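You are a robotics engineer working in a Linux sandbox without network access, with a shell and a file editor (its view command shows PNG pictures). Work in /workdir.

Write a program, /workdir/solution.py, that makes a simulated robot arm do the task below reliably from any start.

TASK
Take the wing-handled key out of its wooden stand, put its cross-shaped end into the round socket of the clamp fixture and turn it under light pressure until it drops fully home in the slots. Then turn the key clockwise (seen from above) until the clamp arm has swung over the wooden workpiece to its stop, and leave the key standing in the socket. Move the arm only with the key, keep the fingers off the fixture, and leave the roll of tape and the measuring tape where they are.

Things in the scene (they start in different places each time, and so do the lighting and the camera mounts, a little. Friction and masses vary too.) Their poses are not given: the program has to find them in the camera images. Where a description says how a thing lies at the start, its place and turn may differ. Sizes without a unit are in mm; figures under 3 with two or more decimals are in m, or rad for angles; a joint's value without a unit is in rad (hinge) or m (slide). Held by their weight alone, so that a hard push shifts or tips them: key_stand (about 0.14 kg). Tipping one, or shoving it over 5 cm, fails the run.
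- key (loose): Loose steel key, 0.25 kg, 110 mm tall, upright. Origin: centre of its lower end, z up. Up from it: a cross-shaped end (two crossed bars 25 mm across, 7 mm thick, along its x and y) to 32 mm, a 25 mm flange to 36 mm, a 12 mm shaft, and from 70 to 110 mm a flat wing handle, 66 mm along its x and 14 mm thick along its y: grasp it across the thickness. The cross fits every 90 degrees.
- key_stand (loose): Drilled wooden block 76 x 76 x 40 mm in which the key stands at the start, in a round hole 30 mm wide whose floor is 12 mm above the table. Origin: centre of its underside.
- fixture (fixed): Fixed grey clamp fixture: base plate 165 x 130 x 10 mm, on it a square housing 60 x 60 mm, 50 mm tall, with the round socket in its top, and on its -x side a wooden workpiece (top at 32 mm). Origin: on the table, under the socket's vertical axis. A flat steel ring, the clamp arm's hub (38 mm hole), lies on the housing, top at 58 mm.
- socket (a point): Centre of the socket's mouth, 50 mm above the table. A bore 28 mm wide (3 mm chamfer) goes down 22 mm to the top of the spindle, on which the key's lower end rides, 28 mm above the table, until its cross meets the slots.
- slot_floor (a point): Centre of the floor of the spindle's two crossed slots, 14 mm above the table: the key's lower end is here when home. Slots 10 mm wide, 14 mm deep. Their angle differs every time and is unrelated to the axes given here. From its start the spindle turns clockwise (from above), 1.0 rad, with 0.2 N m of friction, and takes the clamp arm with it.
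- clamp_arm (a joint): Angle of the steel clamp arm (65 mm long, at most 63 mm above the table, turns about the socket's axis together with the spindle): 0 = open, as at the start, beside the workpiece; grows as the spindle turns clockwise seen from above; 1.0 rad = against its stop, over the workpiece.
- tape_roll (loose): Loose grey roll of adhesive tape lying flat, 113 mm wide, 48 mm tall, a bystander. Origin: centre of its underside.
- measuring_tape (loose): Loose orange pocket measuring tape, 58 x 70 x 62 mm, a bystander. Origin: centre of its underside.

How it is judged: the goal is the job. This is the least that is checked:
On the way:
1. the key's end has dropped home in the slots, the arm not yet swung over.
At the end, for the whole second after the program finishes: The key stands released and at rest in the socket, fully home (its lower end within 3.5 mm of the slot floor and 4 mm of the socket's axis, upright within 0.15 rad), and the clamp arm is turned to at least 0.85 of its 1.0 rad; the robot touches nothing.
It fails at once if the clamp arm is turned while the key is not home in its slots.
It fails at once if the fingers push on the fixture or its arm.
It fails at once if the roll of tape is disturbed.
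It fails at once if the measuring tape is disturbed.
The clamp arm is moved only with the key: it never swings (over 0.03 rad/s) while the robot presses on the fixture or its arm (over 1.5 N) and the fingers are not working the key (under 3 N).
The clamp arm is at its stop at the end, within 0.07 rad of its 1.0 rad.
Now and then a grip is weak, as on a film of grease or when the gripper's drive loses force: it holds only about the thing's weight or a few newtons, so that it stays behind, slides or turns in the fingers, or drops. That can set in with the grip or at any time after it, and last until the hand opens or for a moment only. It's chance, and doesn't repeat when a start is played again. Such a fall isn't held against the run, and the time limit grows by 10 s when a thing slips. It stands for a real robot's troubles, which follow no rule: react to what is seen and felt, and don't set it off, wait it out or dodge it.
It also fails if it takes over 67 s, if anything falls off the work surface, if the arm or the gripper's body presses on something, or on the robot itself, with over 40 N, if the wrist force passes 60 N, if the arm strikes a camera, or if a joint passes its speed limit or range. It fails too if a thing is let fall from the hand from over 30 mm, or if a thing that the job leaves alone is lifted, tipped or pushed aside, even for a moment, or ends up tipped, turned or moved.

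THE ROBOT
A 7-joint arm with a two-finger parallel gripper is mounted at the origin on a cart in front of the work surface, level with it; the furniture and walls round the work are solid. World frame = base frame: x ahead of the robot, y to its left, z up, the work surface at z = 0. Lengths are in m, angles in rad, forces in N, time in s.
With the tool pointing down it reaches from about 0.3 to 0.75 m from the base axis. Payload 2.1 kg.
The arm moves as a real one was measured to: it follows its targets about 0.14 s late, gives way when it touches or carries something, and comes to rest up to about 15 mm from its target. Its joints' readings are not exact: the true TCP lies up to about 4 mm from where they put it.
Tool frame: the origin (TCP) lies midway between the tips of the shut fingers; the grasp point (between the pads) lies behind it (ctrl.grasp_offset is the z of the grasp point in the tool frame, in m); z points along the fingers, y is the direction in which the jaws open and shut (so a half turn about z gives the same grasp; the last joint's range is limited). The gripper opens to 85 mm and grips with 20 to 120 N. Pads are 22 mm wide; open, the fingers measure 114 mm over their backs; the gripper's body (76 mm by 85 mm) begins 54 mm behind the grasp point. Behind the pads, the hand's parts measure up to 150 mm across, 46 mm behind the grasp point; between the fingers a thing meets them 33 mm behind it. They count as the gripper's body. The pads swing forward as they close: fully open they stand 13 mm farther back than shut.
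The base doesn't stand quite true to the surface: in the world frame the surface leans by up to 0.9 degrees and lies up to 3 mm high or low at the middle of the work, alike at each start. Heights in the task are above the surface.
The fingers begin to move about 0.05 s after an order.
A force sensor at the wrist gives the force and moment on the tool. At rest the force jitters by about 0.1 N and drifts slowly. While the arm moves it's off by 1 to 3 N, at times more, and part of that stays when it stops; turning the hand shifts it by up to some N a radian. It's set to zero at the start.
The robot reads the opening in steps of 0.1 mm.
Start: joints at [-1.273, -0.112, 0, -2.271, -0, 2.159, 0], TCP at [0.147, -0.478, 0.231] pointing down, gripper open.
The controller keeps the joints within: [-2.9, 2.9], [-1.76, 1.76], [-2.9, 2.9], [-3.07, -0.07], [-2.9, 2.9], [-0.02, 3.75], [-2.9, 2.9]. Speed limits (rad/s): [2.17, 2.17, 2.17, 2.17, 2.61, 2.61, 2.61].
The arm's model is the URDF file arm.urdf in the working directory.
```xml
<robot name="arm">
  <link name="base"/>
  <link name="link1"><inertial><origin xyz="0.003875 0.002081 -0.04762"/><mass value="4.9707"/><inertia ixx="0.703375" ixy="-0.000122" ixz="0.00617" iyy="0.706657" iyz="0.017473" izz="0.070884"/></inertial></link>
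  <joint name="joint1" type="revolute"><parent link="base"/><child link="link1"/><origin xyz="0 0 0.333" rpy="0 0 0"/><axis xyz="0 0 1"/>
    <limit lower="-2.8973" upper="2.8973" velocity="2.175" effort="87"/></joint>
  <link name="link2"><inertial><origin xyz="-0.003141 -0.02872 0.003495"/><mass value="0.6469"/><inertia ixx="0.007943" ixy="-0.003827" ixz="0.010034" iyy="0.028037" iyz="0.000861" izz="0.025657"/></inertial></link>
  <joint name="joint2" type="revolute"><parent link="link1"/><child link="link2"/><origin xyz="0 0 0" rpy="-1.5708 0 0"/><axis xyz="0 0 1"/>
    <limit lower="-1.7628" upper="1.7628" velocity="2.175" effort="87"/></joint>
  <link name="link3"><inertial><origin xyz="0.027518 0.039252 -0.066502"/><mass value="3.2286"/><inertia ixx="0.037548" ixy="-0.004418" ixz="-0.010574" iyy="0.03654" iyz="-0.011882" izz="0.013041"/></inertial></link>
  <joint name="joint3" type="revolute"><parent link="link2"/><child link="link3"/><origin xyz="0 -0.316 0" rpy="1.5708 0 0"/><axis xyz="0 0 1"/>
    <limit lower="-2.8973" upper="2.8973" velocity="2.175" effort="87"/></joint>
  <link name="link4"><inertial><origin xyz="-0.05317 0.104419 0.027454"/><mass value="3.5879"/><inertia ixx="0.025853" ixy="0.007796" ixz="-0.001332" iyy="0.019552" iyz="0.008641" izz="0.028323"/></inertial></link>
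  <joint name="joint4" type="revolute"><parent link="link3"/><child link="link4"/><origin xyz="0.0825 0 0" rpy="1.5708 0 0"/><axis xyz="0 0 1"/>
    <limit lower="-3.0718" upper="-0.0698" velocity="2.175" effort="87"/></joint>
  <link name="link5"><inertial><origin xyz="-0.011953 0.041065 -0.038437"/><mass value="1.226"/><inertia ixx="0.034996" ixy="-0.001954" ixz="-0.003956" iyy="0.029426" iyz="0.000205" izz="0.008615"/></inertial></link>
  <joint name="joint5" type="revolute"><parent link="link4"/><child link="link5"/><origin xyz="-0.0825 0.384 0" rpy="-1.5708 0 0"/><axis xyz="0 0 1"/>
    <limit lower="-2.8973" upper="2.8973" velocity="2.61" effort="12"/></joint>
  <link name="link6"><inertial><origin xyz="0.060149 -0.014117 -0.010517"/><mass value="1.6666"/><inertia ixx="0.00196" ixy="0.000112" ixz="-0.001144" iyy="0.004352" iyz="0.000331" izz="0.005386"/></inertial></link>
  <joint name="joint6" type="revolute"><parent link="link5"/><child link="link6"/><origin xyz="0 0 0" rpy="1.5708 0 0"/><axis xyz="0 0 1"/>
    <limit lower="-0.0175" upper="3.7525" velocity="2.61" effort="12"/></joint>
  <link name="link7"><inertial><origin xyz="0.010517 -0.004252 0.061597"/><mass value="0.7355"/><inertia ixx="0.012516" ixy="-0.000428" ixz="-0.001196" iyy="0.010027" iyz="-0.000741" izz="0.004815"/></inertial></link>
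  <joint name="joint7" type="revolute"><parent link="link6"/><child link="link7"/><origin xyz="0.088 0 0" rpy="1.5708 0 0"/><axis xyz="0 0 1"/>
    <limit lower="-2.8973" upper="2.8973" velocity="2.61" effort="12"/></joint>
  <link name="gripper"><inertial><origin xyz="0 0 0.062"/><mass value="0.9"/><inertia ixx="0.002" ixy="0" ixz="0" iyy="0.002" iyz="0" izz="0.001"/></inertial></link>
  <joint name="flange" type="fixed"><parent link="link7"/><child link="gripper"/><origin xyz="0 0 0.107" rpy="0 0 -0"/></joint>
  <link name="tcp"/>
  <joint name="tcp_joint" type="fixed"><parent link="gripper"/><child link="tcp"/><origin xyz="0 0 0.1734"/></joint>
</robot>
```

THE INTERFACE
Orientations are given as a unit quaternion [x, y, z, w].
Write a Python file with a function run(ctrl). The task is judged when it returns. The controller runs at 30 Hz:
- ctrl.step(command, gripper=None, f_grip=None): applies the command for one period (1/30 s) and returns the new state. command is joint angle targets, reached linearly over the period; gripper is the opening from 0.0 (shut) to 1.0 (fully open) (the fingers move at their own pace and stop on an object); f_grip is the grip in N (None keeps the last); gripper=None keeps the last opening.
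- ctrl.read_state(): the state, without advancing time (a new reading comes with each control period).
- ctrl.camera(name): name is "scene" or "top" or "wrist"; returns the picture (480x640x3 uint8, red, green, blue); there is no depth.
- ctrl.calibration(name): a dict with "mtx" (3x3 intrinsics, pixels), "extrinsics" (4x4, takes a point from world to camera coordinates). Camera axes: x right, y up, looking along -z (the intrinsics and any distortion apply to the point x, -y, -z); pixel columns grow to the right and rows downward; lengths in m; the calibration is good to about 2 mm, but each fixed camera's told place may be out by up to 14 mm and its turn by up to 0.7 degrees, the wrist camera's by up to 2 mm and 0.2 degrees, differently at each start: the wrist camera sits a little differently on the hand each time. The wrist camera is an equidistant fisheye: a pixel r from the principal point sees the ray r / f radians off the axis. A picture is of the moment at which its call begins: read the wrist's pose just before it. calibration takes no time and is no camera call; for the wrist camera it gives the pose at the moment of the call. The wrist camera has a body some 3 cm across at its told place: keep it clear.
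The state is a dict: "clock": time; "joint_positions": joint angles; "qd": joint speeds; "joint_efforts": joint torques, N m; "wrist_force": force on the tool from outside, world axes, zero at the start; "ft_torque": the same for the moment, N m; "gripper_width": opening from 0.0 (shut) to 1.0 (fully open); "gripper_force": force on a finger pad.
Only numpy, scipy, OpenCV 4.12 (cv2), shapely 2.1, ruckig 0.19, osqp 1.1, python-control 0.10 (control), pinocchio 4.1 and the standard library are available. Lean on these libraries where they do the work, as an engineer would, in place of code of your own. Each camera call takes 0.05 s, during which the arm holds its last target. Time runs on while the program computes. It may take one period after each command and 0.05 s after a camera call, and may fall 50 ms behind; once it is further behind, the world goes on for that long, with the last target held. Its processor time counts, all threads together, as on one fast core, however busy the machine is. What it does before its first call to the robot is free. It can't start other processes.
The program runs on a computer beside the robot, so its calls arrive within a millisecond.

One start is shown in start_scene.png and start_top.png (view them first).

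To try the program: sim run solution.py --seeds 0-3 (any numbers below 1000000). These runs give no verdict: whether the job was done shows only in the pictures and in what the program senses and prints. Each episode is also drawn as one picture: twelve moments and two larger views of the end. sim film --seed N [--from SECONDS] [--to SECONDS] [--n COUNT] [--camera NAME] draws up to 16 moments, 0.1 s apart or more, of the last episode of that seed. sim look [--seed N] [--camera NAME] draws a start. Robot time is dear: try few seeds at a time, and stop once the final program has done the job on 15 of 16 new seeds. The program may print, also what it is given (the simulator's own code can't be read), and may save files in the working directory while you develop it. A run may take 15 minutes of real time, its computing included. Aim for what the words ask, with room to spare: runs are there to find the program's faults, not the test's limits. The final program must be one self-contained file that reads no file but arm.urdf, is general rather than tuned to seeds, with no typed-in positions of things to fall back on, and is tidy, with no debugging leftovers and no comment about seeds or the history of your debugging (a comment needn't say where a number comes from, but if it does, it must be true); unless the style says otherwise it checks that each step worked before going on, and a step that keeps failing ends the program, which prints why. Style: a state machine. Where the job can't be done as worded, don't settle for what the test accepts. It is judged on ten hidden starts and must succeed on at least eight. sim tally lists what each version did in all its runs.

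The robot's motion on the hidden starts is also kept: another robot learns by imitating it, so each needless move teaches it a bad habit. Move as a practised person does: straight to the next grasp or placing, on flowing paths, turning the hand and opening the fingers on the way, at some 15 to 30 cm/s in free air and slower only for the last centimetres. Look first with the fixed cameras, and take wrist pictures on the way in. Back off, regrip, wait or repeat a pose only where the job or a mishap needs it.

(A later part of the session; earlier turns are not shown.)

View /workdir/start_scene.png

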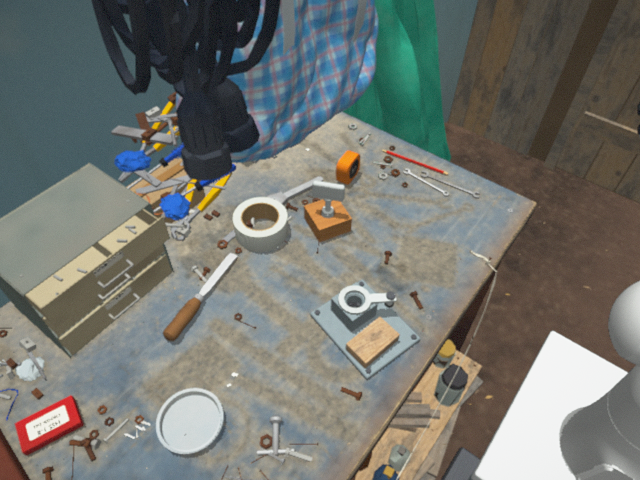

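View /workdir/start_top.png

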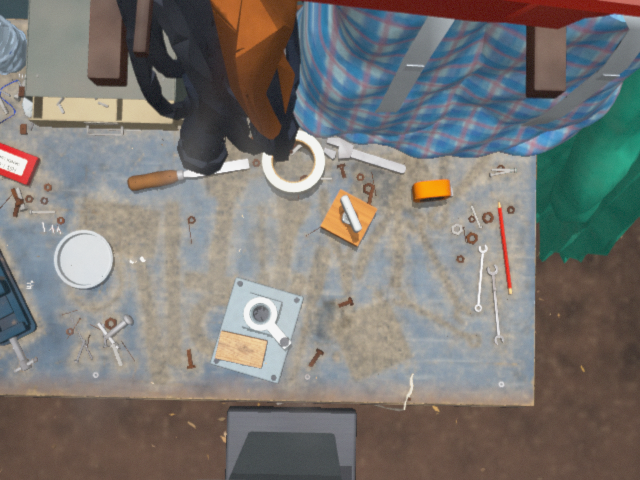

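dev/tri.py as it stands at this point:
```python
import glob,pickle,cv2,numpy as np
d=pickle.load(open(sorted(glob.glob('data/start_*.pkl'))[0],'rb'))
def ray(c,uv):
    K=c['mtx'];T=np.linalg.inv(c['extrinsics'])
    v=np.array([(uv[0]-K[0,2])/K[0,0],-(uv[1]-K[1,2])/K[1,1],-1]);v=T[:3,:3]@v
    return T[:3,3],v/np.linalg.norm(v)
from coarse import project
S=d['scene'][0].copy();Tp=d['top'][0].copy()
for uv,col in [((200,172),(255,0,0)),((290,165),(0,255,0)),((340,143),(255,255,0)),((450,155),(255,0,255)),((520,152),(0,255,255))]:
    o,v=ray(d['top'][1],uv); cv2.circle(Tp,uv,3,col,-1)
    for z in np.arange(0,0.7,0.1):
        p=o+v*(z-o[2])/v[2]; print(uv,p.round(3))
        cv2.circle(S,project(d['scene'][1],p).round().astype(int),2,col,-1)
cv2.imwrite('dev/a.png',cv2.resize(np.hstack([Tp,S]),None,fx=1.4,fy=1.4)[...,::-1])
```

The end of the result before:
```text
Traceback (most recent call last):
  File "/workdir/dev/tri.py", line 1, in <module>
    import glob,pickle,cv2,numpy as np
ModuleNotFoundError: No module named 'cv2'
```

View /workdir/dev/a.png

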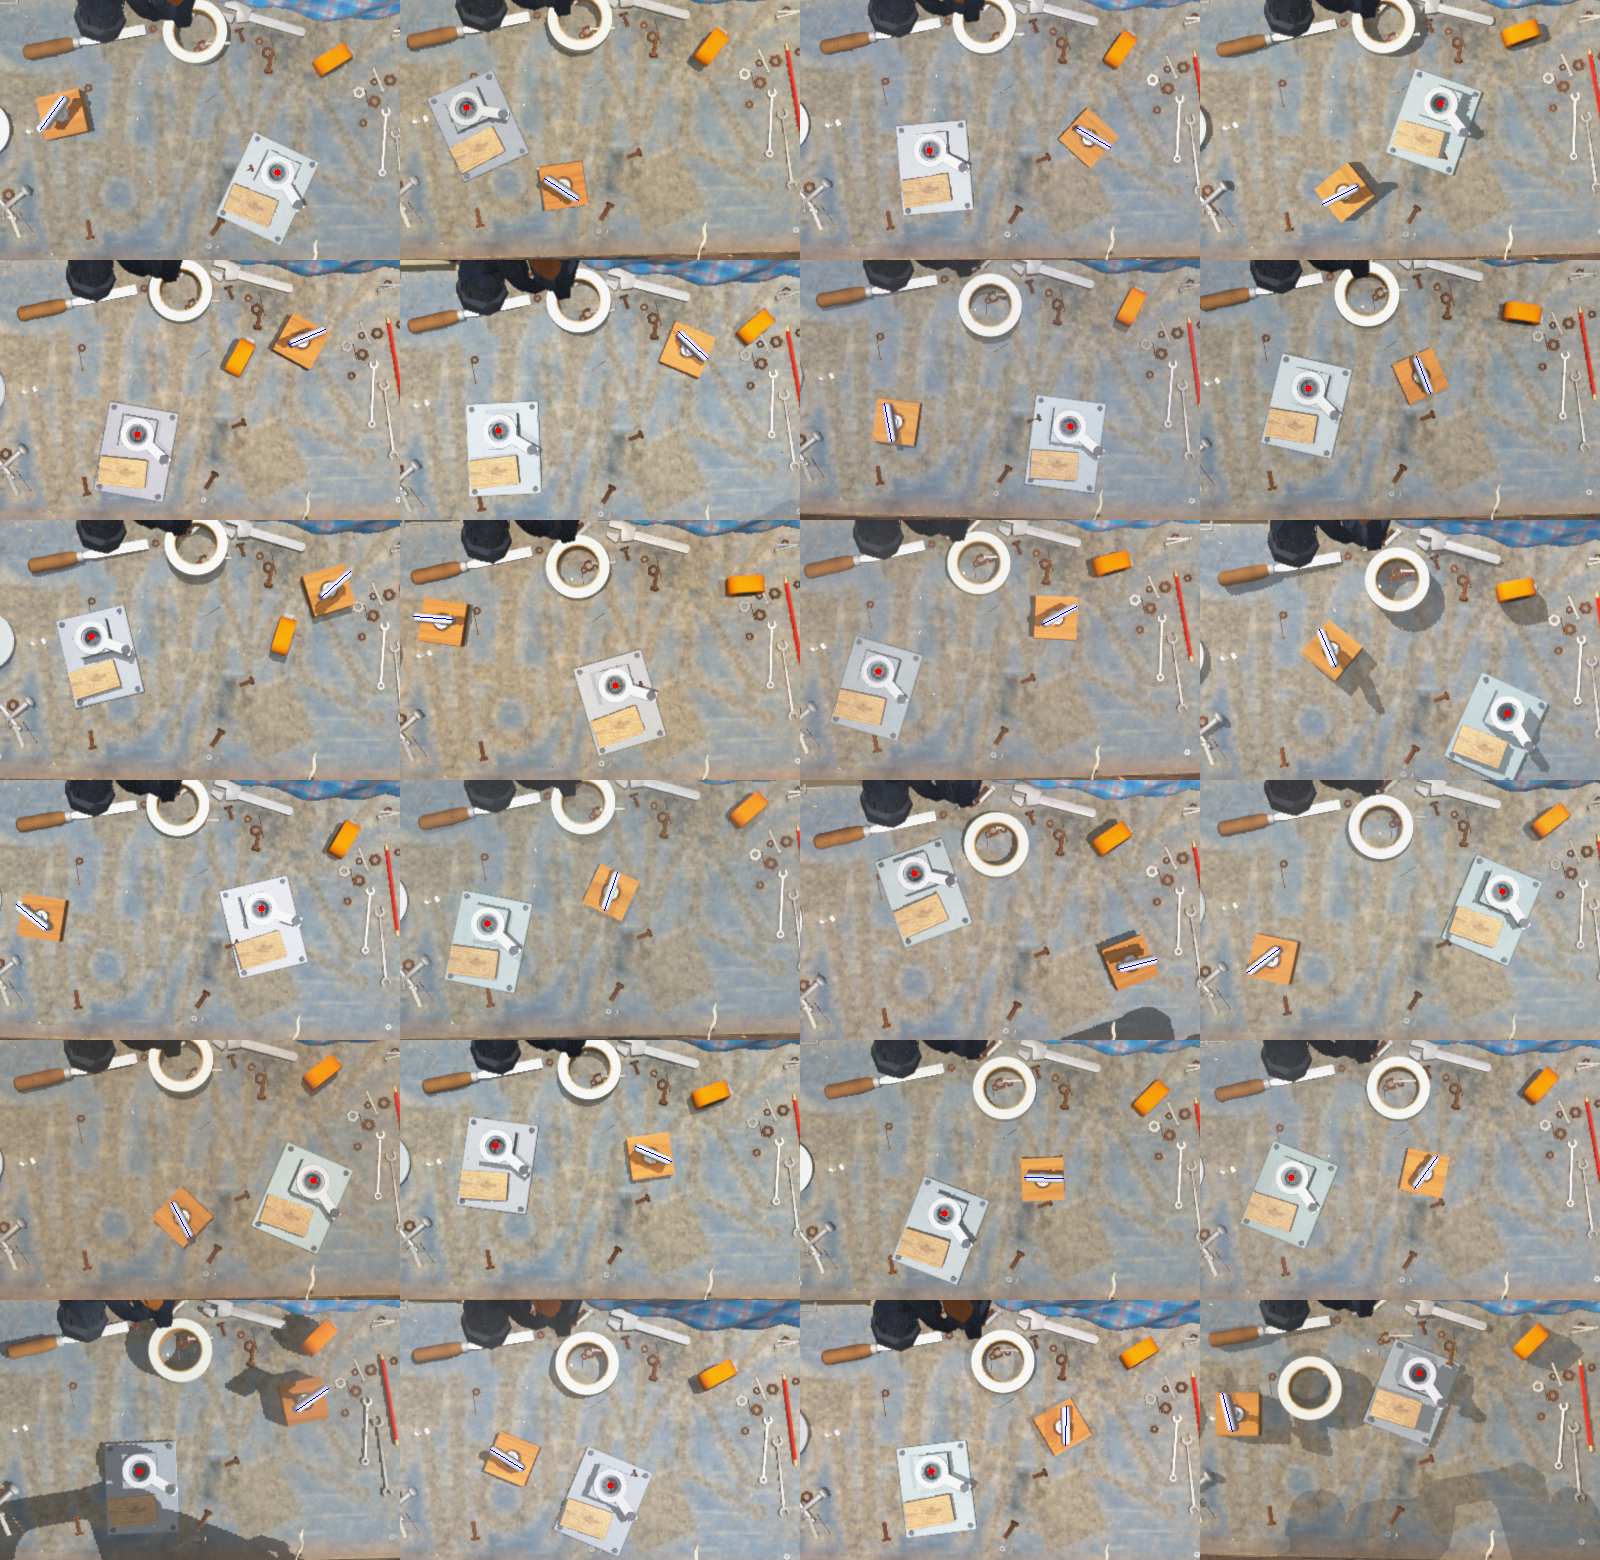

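```bash
cd /workdir; python3 dev/tri.py
```

View /workdir/dev/a.png

```text
(200, 172) [0.738 0.195 0.   ]
(200, 172) [0.723 0.18  0.1  ]
(200, 172) [0.709 0.165 0.2  ]
(200, 172) [0.694 0.149 0.3  ]
(200, 172) [0.679 0.134 0.4  ]
(200, 172) [0.664 0.119 0.5  ]
(200, 172) [0.649 0.103 0.6  ]
(290, 165) [0.751 0.031 0.   ]
(290, 165) [0.735 0.028 0.1  ]
(290, 165) [0.719 0.024 0.2  ]
(290, 165) [0.704 0.021 0.3  ]
(290, 165) [0.688 0.017 0.4  ]
(290, 165) [0.672 0.014 0.5  ]
(290, 165) [0.656 0.01  0.6  ]
(340, 143) [ 0.791 -0.061  0.   ]
(340, 143) [ 0.773 -0.057  0.1  ]
(340, 143) [ 0.754 -0.054  0.2  ]
(340, 143) [ 0.735 -0.051  0.3  ]
(340, 143) [ 0.716 -0.048  0.4  ]
(340, 143) [ 0.698 -0.045  0.5  ]
(340, 143) [ 0.679 -0.042  0.6  ]
(450, 155) [ 0.769 -0.262  0.   ]
(450, 155) [ 0.752 -0.245  0.1  ]
(450, 155) [ 0.735 -0.227  0.2  ]
(450, 155) [ 0.718 -0.209  0.3  ]
(450, 155) [ 0.7   -0.191  0.4  ]
(450, 155) [ 0.683 -0.173  0.5  ]
(450, 155) [ 0.666 -0.156  0.6  ]
(520, 152) [ 0.774 -0.391  0.   ]
(520, 152) [ 0.757 -0.364  0.1  ]
(520, 152) [ 0.739 -0.337  0.2  ]
(520, 152) [ 0.722 -0.31   0.3  ]
(520, 152) [ 0.704 -0.283  0.4  ]
(520, 152) [ 0.687 -0.256  0.5  ]
(520, 152) [ 0.669 -0.228  0.6  ]
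```

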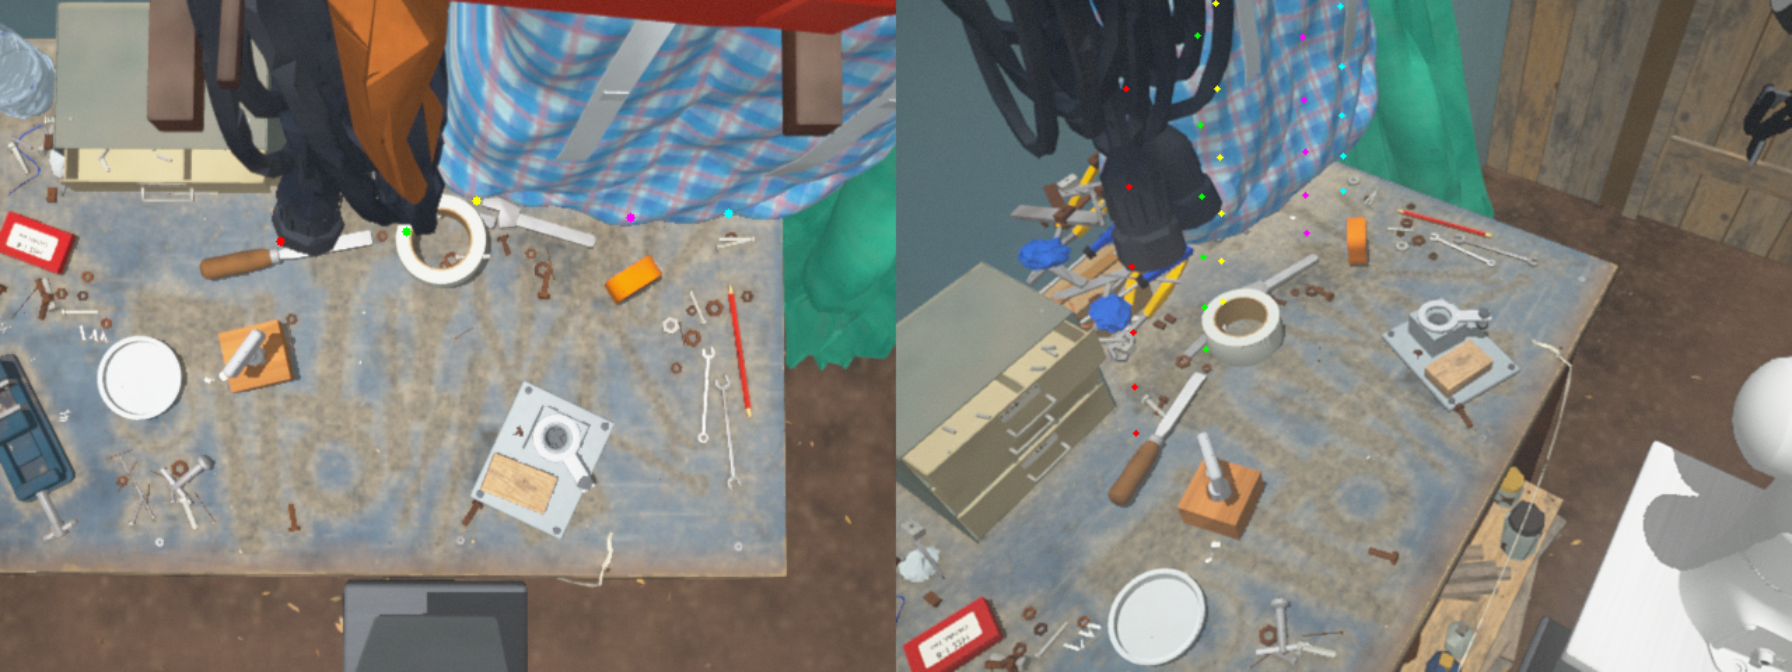

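```bash
cd /workdir; cat > dev/head.py <<'E'
import numpy as np, cv2, pickle, time
import pinocchio as pin
M=pin.buildModelFromUrdf('arm.urdf'); D=M.createData(); F=M.getFrameId('tcp')
def fk(q):
    pin.framesForwardKinematics(M,D,q); return D.oMf[F].homogeneous.copy()
def jac(q): return pin.computeFrameJacobian(M,D,q,F,pin.LOCAL_WORLD_ALIGNED)
def down(yaw):
    c,s=np.cos(yaw),np.sin(yaw); return np.array([[c,s,0],[s,-c,0],[0,0,-1.]])
def ik(p,R,q):
    q=q.copy()
    for _ in range(20):
        T=fk(q); e=np.r_[p-T[:3,3],pin.log3(R@T[:3,:3].T)]
        if np.abs(e).max()<1e-6: break
        J=np.vstack([jac(q),np.eye(7)[2]])
        q+=np.linalg.solve(J,np.r_[e,-q[2]]) if 0 else np.linalg.lstsq(J,np.r_[e,-q[2]],rcond=1e-4)[0]
    return q
E
sed '/^if __name__/,$d' dev/coarse.py > dev/c0.py
cat dev/head.py dev/c0.py > dev/e1.py; cat >> dev/e1.py <<'E'
def run(ctrl):
    log=[];pics=[]
    im=ctrl.camera('top');c=ctrl.calibration('top')
    h=hub(im,c)[0]; s=stand(im,c)[0]; k=handle(im,c,s)
    st=ctrl.read_state(); S={'q':st['joint_positions'].copy()}
    T=fk(S['q']); S['p']=T[:3,3]; S['yaw']=np.arctan2(T[1,0],T[0,0])
    def step(q):
        st=ctrl.step(q); log.append((q.copy(),st)); S['q']=q
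    def snap():
        st=ctrl.read_state(); c=ctrl.calibration('wrist'); pics.append((ctrl.camera('wrist'),c,st))
    def move(p,yaw,T,hold=0.0):
        p0,y0=S['p'],S['yaw']; n=int(T*30)
        for i in range(1,n+1):
            u=i/n; u=u**3*(10-15*u+6*u*u)
            step(ik(p0+(p-p0)*u,down(y0+(yaw-y0)*u),S['q']))
        S['p'],S['yaw']=p,yaw
        for i in range(int(hold*30)): step(S['q'])
    az=np.arctan2(k[2][1],k[2][0]); yaw=az+(k[1]-az+np.pi/2)%np.pi-np.pi/2
    kp=k[2]*[1,1,0]
    move(kp+[0,0,0.22],yaw,3.0,0.6); snap()
    move(kp+[0,0,0.17],yaw,0.8,0.5); snap()
    move(kp+[0,0,0.14],yaw,0.8,0.5); snap()
    move(kp+[0,0,0.19],yaw,0.8,0.2)
    hp=h*[1,1,0]
    move(hp+[0,0,0.17],0,2.0,0.6); snap()
    move(hp+[0,0,0.13],0,0.8,0.5); snap()
    for d in np.eye(3):
        move(S['p']+0.02*d,0,1.2,0.2); move(S['p']-0.02*d,0,1.2,0.2)
    move(S['p'],1.0,1.5,0.3); snap();move(S['p'],0,1.5,0.3)
    pickle.dump(dict(log=log,pics=pics,top=(im,c),h=h,k=k),open('data/e1.pkl','wb'))
E
sim run dev/e1.py --seeds 2
cat > dev/v1.py <<'E'
from head import *
import matplotlib; matplotlib.use('Agg'); import matplotlib.pyplot as plt
d=pickle.load(open('data/e1.pkl','rb'))
P=[p[0] for p in d['pics']]
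cv2.imwrite('dev/a.png',np.vstack([np.hstack(P[:3]),np.hstack(P[3:])])[...,::-1])
np.set_printoptions(precision=5,suppress=True)
for im,c,st in d['pics']: print((np.linalg.inv(fk(st['joint_positions']))@np.linalg.inv(c['extrinsics']))[:3].ravel())
t=np.array([l[1]['clock'] for l in d['log']]);qc=np.array([l[0] for l in d['log']]);q=np.array([l[1]['joint_positions'] for l in d['log']])
f,a=plt.subplots(6,2,figsize=(18,13));a=a.ravel()
for i in range(7):
    a[i].plot(t,qc[:,i]-q[:,i]); a[i].plot(t,0.14*np.gradient(qc[:,i],t));a[i].grid();a[i].set_ylim(-.06,.06)
a[7].plot(t,[1000*(fk(x)-fk(y))[:3,3] for x,y in zip(qc,q)]);a[7].set_ylim(-25,25);a[7].grid()
a[8].plot(t,[l[1]['wrist_force'] for l in d['log']]);a[9].plot(t,[l[1]['ft_torque'] for l in d['log']])
a[10].plot(t,[l[1]['joint_efforts']-pin.computeGeneralizedGravity(M,D,l[1]['joint_positions']) for l in d['log']])
plt.tight_layout();plt.savefig('dev/b.png')
E
python3 dev/v1.py
```

View /workdir/dev/a.png

View /workdir/dev/b.png

```text
seed 2: ran (24.82 s, 0.07 s of it while the program computed)
  peaks (forces smoothed over 0.04 s; joint_speed as a share of its limit): {'wrist_N': 0.83, 'joint_speed': 0.52}
seed 2 drawn, picture: /workdir/pics/film_27_2.png
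1 run
[-0.0003  -0.96555 -0.26021 -0.06494 -1.       0.00018  0.00046 -0.01312
 -0.0004   0.26021 -0.96555 -0.14268]
[-0.00027 -0.96555 -0.2602  -0.06494 -1.       0.00015  0.00047 -0.01312
 -0.00042  0.2602  -0.96555 -0.14269]
[-0.00031 -0.96555 -0.26021 -0.06495 -1.       0.0002   0.00048 -0.01312
 -0.00041  0.26021 -0.96555 -0.14269]
[-0.0003  -0.96555 -0.26022 -0.06494 -1.       0.00018  0.00046 -0.01312
 -0.0004   0.26022 -0.96555 -0.1427 ]
[-0.0003  -0.96556 -0.26019 -0.06495 -1.       0.00018  0.00048 -0.01313
 -0.00041  0.26019 -0.96556 -0.14269]
[-0.00032 -0.96555 -0.2602  -0.06494 -1.       0.00021  0.00046 -0.01312
 -0.00039  0.2602  -0.96555 -0.1427 ]
```

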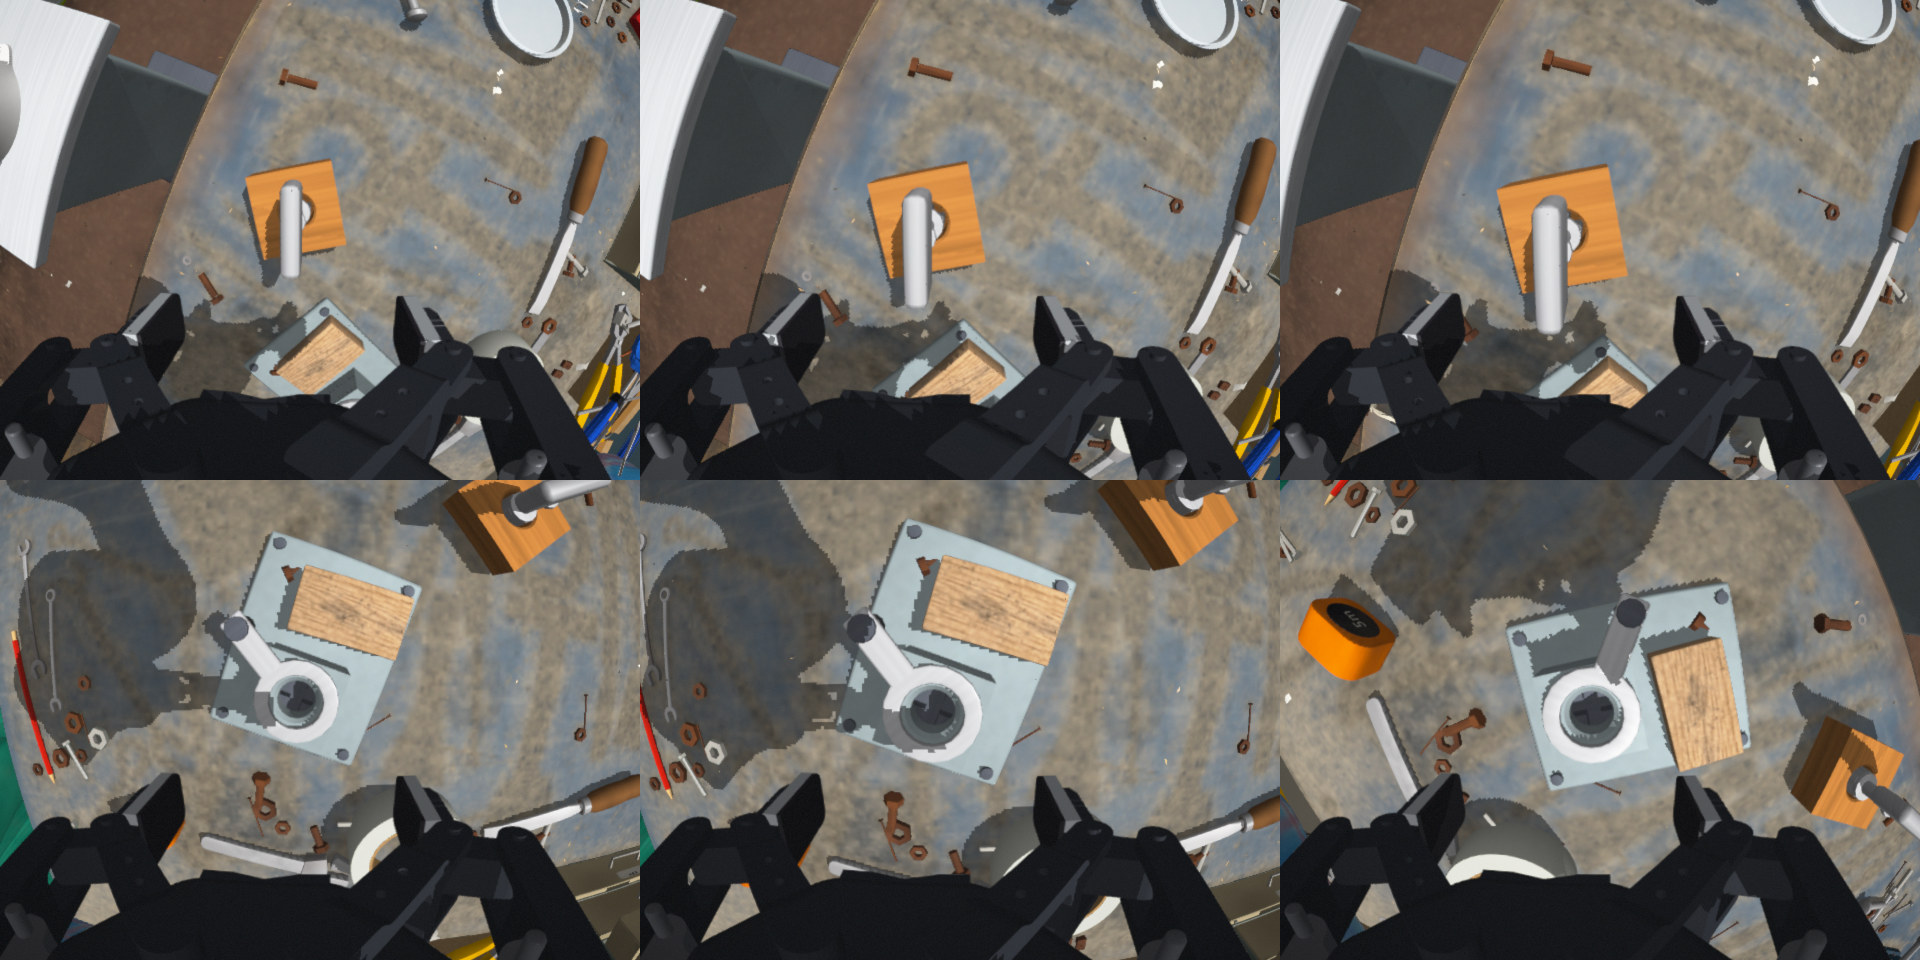

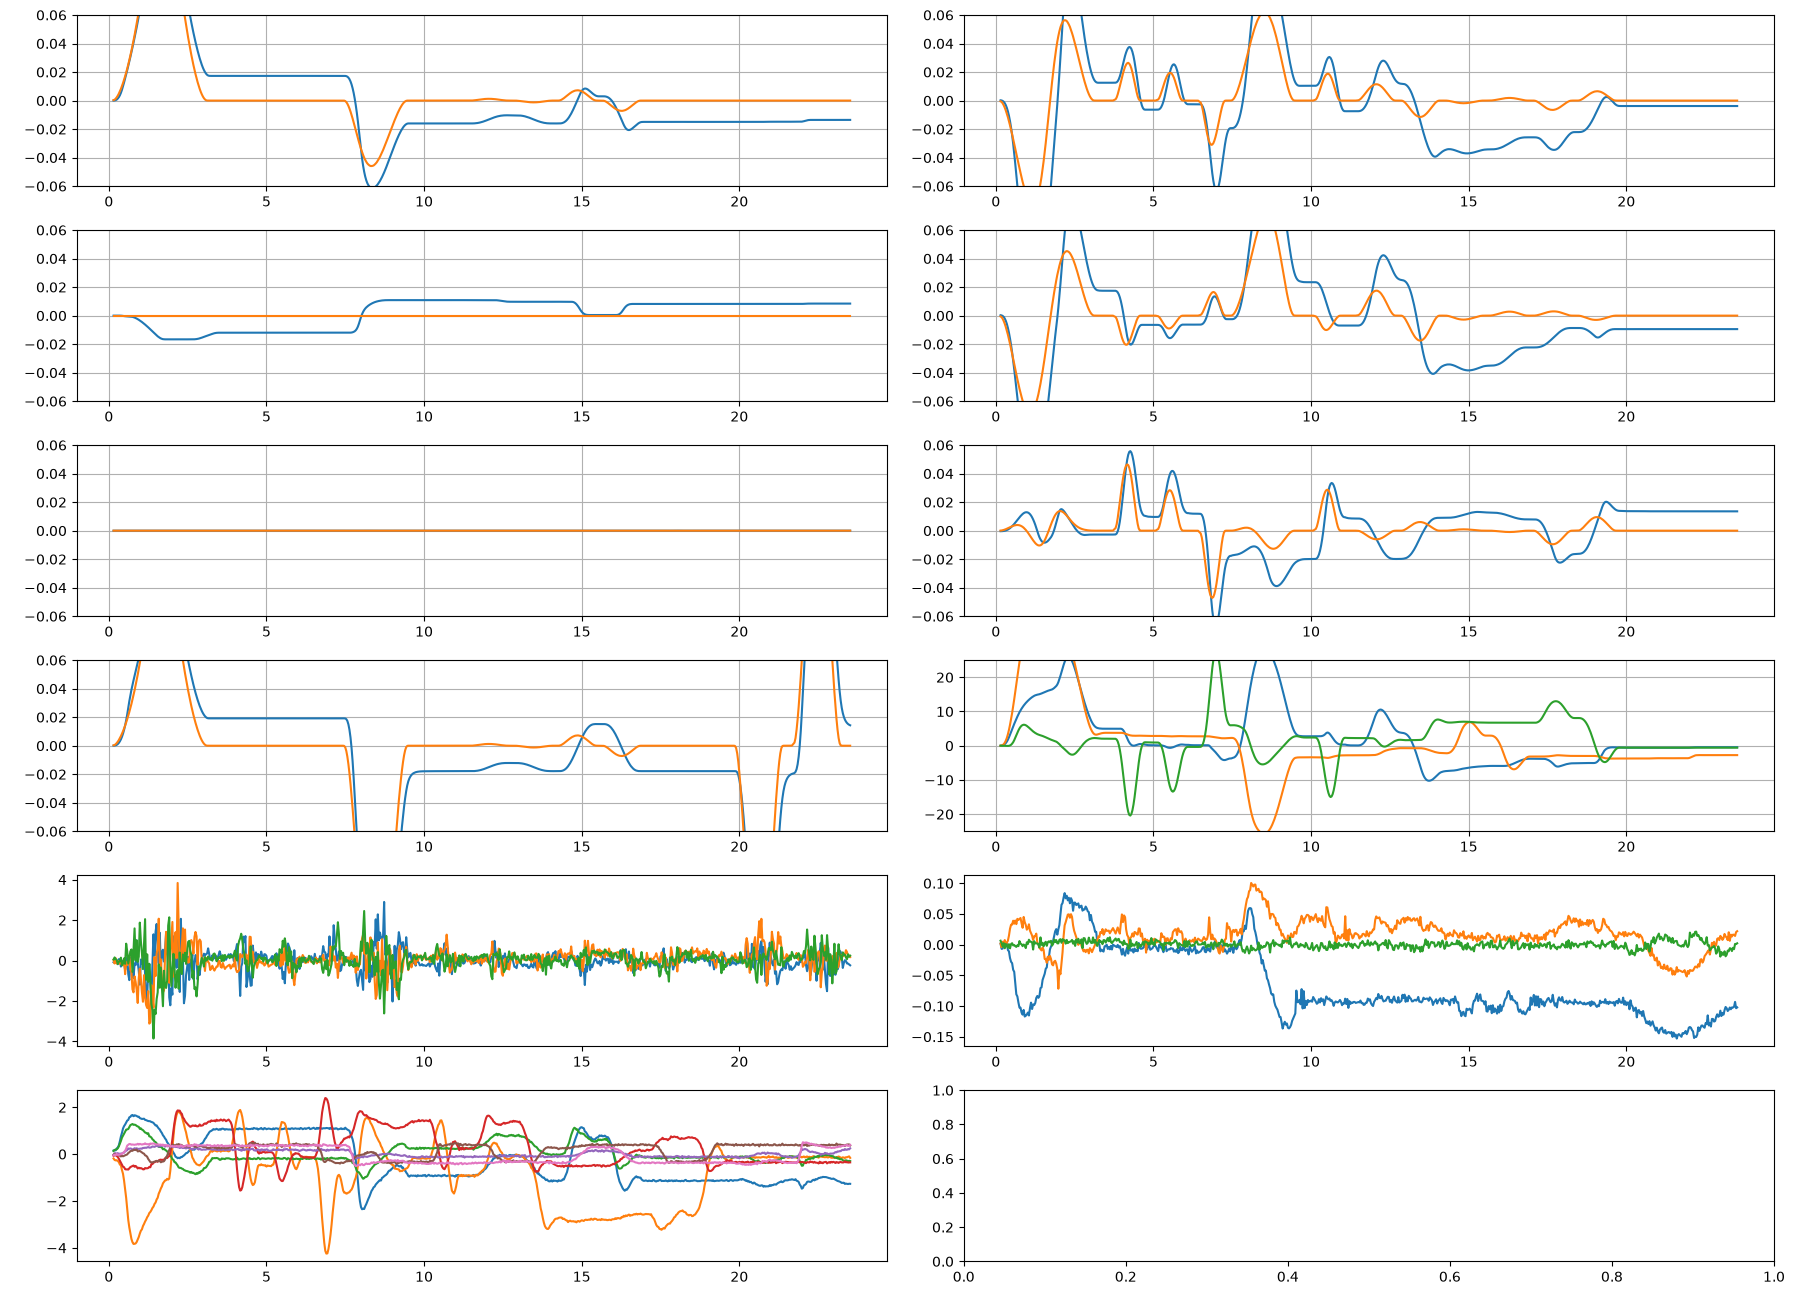

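```bash
cd /workdir; cat > dev/id1.py <<'E'
from head import *
import matplotlib; matplotlib.use('Agg'); import matplotlib.pyplot as plt
np.set_printoptions(precision=3,suppress=True,linewidth=150)
d=pickle.load(open('data/e1.pkl','rb'))
L=d['log']
t=np.array([l[1]['clock'] for l in L]);qc=np.array([l[0] for l in L]);q=np.array([l[1]['joint_positions'] for l in L]);qd=np.array([l[1]['qd'] for l in L])
tau=np.array([l[1]['joint_efforts']-pin.computeGeneralizedGravity(M,D,l[1]['joint_positions']) for l in L])
print('q noise',np.diff(q[-8:],axis=0).std(0)*1e3,'qd',qd[-8:].std(0))
best=None
for off in (0,-0.07,-0.1734,-0.2):
  for lag in (0,0.01,0.02,0.033,0.05):
    A=[];b=[]
    qcl=np.stack([np.interp(t-lag,t,qc[:,j]) for j in range(7)],1)
    for i in range(len(t)):
        J=jac(q[i]).copy(); r=fk(q[i])[:3,2]*off; J[:3]+=np.cross(J[3:].T,r).T
        e=qcl[i]-q[i]
        cols=[np.diag(e),(J[:3].T@J[:3]@e)[:,None],(J[3:].T@J[3:]@e)[:,None],np.diag(-qd[i]),(-J[:3].T@J[:3]@qd[i])[:,None],(-J[3:].T@J[3:]@qd[i])[:,None],np.eye(7)]
        A.append(np.hstack(cols));b.append(tau[i])
    A=np.vstack(A);b=np.hstack(b);x=np.linalg.lstsq(A,b,rcond=None)[0];r=(A@x-b).std()
    print(off,lag,round(r,4))
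    if best is None or r<best[0]: best=(r,off,lag,x,(A@x).reshape(-1,7))
print(best[:4])
f,a=plt.subplots(7,2,figsize=(18,14))
qdd=np.gradient(qd,t,axis=0)
fr=np.array([L[i][1]['joint_efforts']-pin.rnea(M,D,q[i],qd[i],qdd[i]) for i in range(len(t))])
for j in range(7):
    a[j,0].plot(t,tau[:,j],t,best[4][:,j]); a[j,1].plot(qd[:,j],fr[:,j],'.-',lw=.3);a[j,1].grid()
plt.tight_layout();plt.savefig('dev/b.png')
E
python3 dev/id1.py
```

View /workdir/dev/b.png

```text
q noise [0.008 0.007 0.006 0.009 0.004 0.004 0.76 ] qd [0.001 0.001 0.001 0.    0.001 0.001 0.027]
0 0 0.1562
0 0.01 0.1473
0 0.02 0.1436
0 0.033 0.1483
0 0.05 0.1657
-0.07 0 0.1181
-0.07 0.01 0.1049
-0.07 0.02 0.0985
-0.07 0.033 0.1049
-0.07 0.05 0.1289
-0.1734 0 0.0799
-0.1734 0.01 0.0565
-0.1734 0.02 0.0413
-0.1734 0.033 0.0532
-0.1734 0.05 0.092
-0.2 0 0.0843
-0.2 0.01 0.0627
-0.2 0.02 0.0495
-0.2 0.033 0.0595
-0.2 0.05 0.0955
(np.float64(0.04133463689017033), -0.1734, 0.02, array([ 35.498,  30.903,  54.043,  24.951,   9.413,  25.202,  10.219, 393.336,  14.563,   5.015,   6.131,   6.161,   5.422,  -2.292,   2.206,
         1.045,  36.435,   1.986,   0.246,  -0.054,   0.232,   0.041,   0.001,   0.014,  -0.028]))
```

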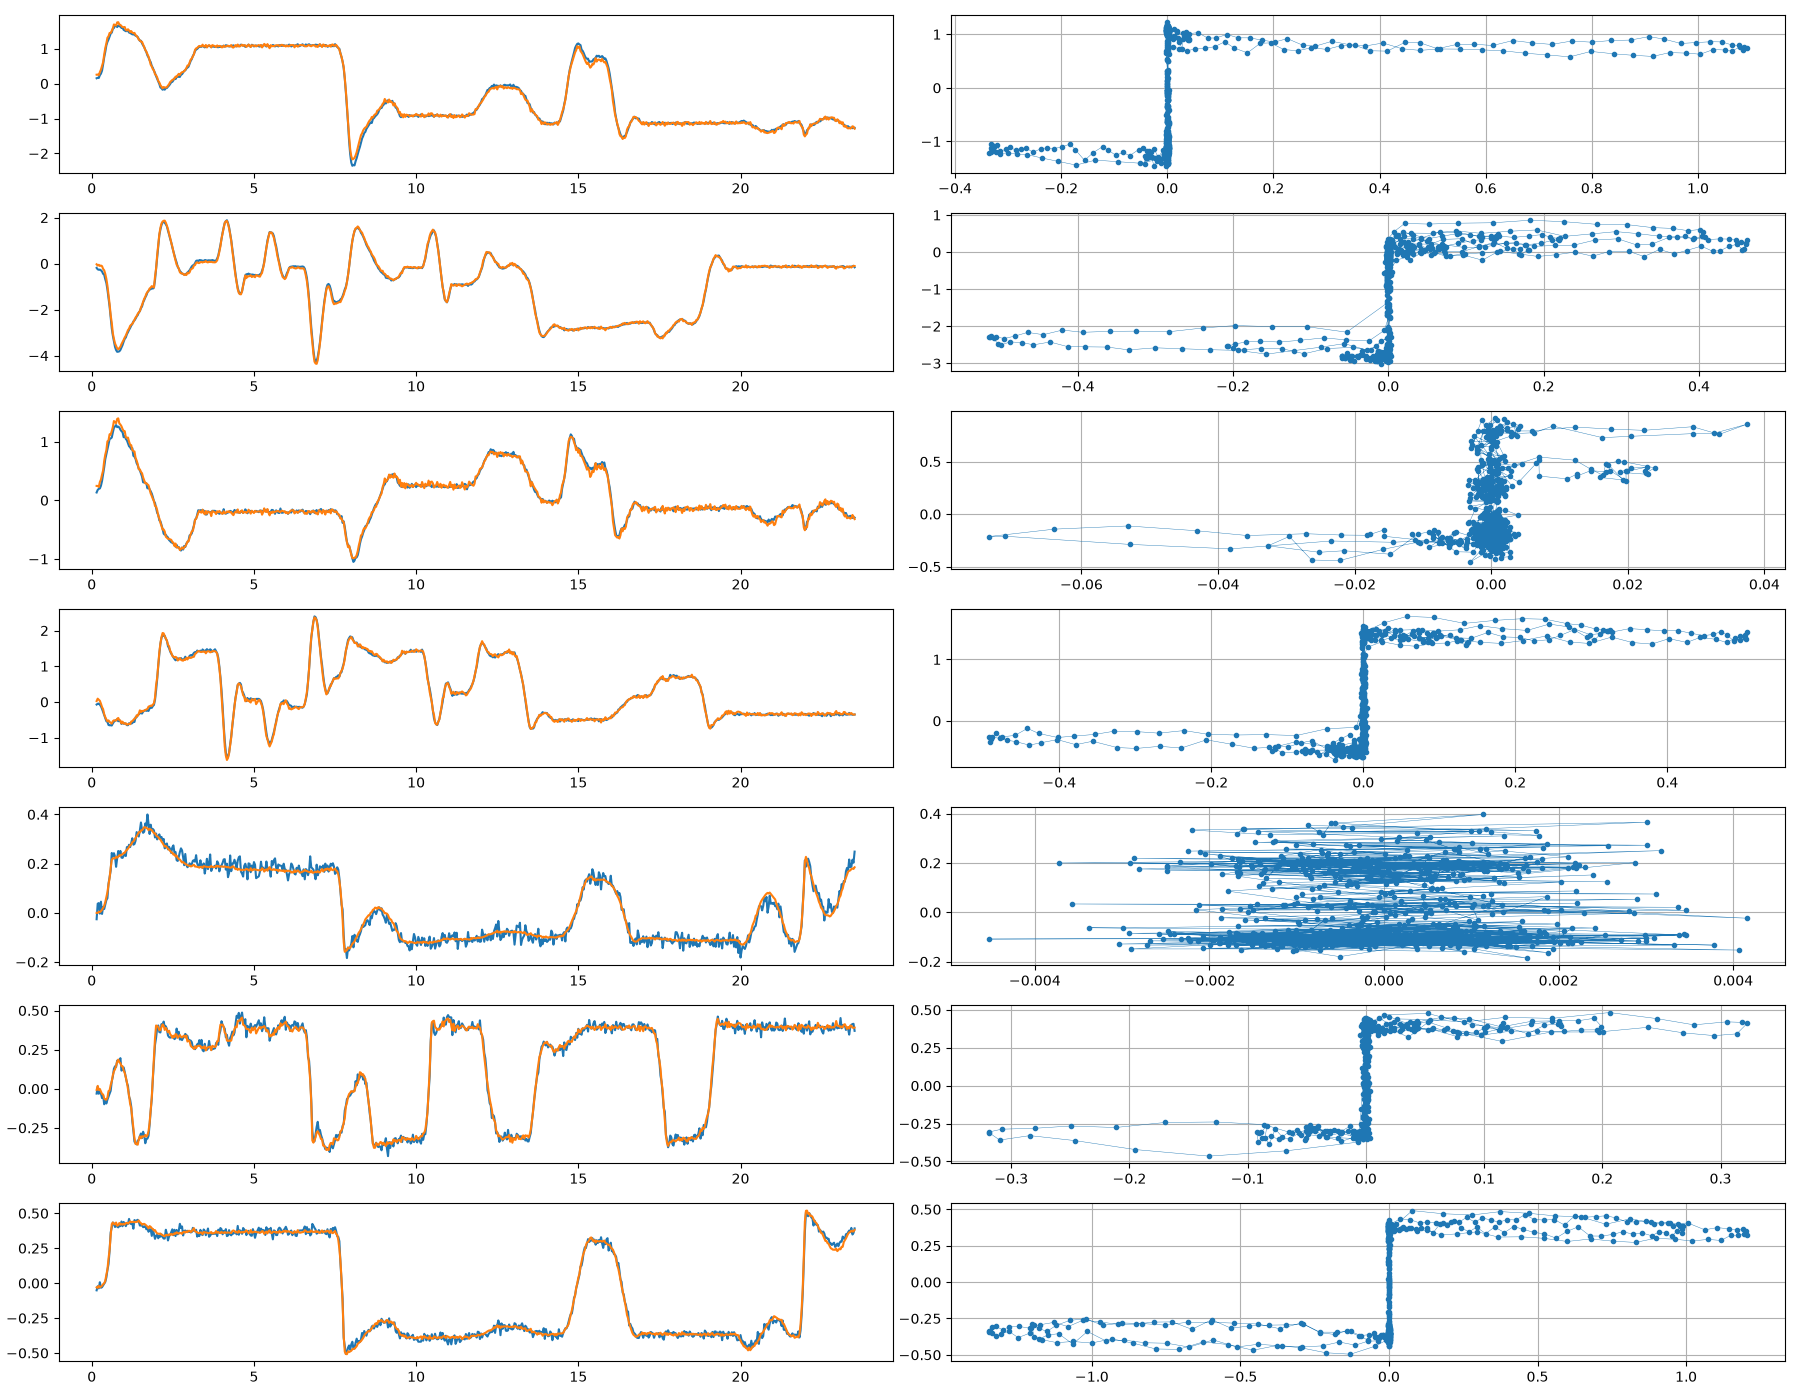

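```bash
cd /workdir; cat > dev/plant.py <<'E'
from head import *
KQ=np.array([40,30,50,25,35,25,10.]);DQ=np.array([4,6,5,5,3,2,1.]);KX=np.array([400]*3+[15.]*3);DX=np.array([37]*3+[2.]*3)
FL=M.getFrameId('gripper')
class Plant:
    def __init__(s,q,fs=1.0,arm=0.05,payload=0):
        s.q=q.copy();s.v=np.zeros(7);s.t=0;s.hist=[(-1,q.copy()),(0,q.copy())]
        s.fc=np.array([1.05,1.45,.55,.93,.6,.36,.38])*fs; s.b=np.array([-.15,-1.25,.25,.47,0,.04,0]); s.arm=arm;s.f=np.zeros(7);s.payload=payload
    def adv(s,qc,T):
        s.hist.append((s.t+T,qc.copy())); s.hist=s.hist[-6:]
        ts=[h[0] for h in s.hist];qs=np.array([h[1] for h in s.hist])
        n=round(T*300);h=T/n
        J=pin.computeFrameJacobian(M,D,s.q,FL,pin.LOCAL_WORLD_ALIGNED)
        K=np.diag(KQ)+J.T@(KX[:,None]*J);B=np.diag(DQ)+J.T@(DX[:,None]*J)
        Mm=pin.crba(M,D,s.q);Mm=np.triu(Mm)+np.triu(Mm,1).T+s.arm*np.eye(7)
        A=np.linalg.inv(Mm+h*B); c=pin.nonLinearEffects(M,D,s.q,s.v)-pin.computeGeneralizedGravity(M,D,s.q)
        for _ in range(n):
            s.t+=h
            u=np.array([np.interp(s.t-0.02,ts,qs[:,j]) for j in range(7)])
            v=A@(Mm@s.v+h*(K@(u-s.q)-s.b-c-J[2]*s.payload))+h*A@s.f
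            for it in range(6):
                for j in range(7):
                    f=np.clip(s.f[j]-v[j]/(h*A[j,j]),-s.fc[j],s.fc[j]); v+=h*A[:,j]*(f-s.f[j]); s.f[j]=f
            s.v=v;s.q=s.q+h*v
    def read_state(s): return dict(clock=s.t,joint_positions=s.q.copy(),qd=s.v+np.random.randn(7)*.001,wrist_force=np.zeros(3),ft_torque=np.zeros(3),gripper_width=1.,gripper_force=0.)
    def step(s,qc,gripper=None,f_grip=None): s.adv(qc,1/30);return s.read_state()
    def camera(s,n): s.adv(s.hist[-1][1],0.05)
if __name__=='__main__':
    np.set_printoptions(precision=2,suppress=True)
    L=pickle.load(open('data/e1.pkl','rb'))['log']
    for arm in (0,0.05,0.1,0.2):
        p=Plant(L[0][1]['joint_positions'],arm=arm);E=[]
        for i in range(1,len(L)):
            if L[i][1]['clock']-L[i-1][1]['clock']>0.06:p.camera(0)
            p.step(L[i][0]);E.append(p.q-L[i][1]['joint_positions'])
        print(arm,np.std(E,0)*1e3)
E
python3 dev/plant.py
python3 - <<'E'
import pickle,cv2,numpy as np
P=[p[0] for p in pickle.load(open('data/e1.pkl','rb'))['pics']]
z=lambda a:cv2.resize(a,None,fx=4,fy=4,interpolation=cv2.INTER_CUBIC)
cv2.imwrite('dev/a.png',np.hstack([z(P[2][150:350,200:360]),z(P[4][110:310,195:365]),z(P[5][110:310,240:390])])[...,::-1])
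E
```

View /workdir/dev/a.png

```text
0 [7.32 3.2  6.11 2.36 0.   0.98 3.09]
0.05 [7.42 2.94 6.05 2.2  0.   0.7  2.67]
0.1 [7.52 2.73 5.96 2.11 0.   0.74 3.25]
0.2 [7.74 2.47 5.73 2.2  0.   2.14 6.7 ]
```

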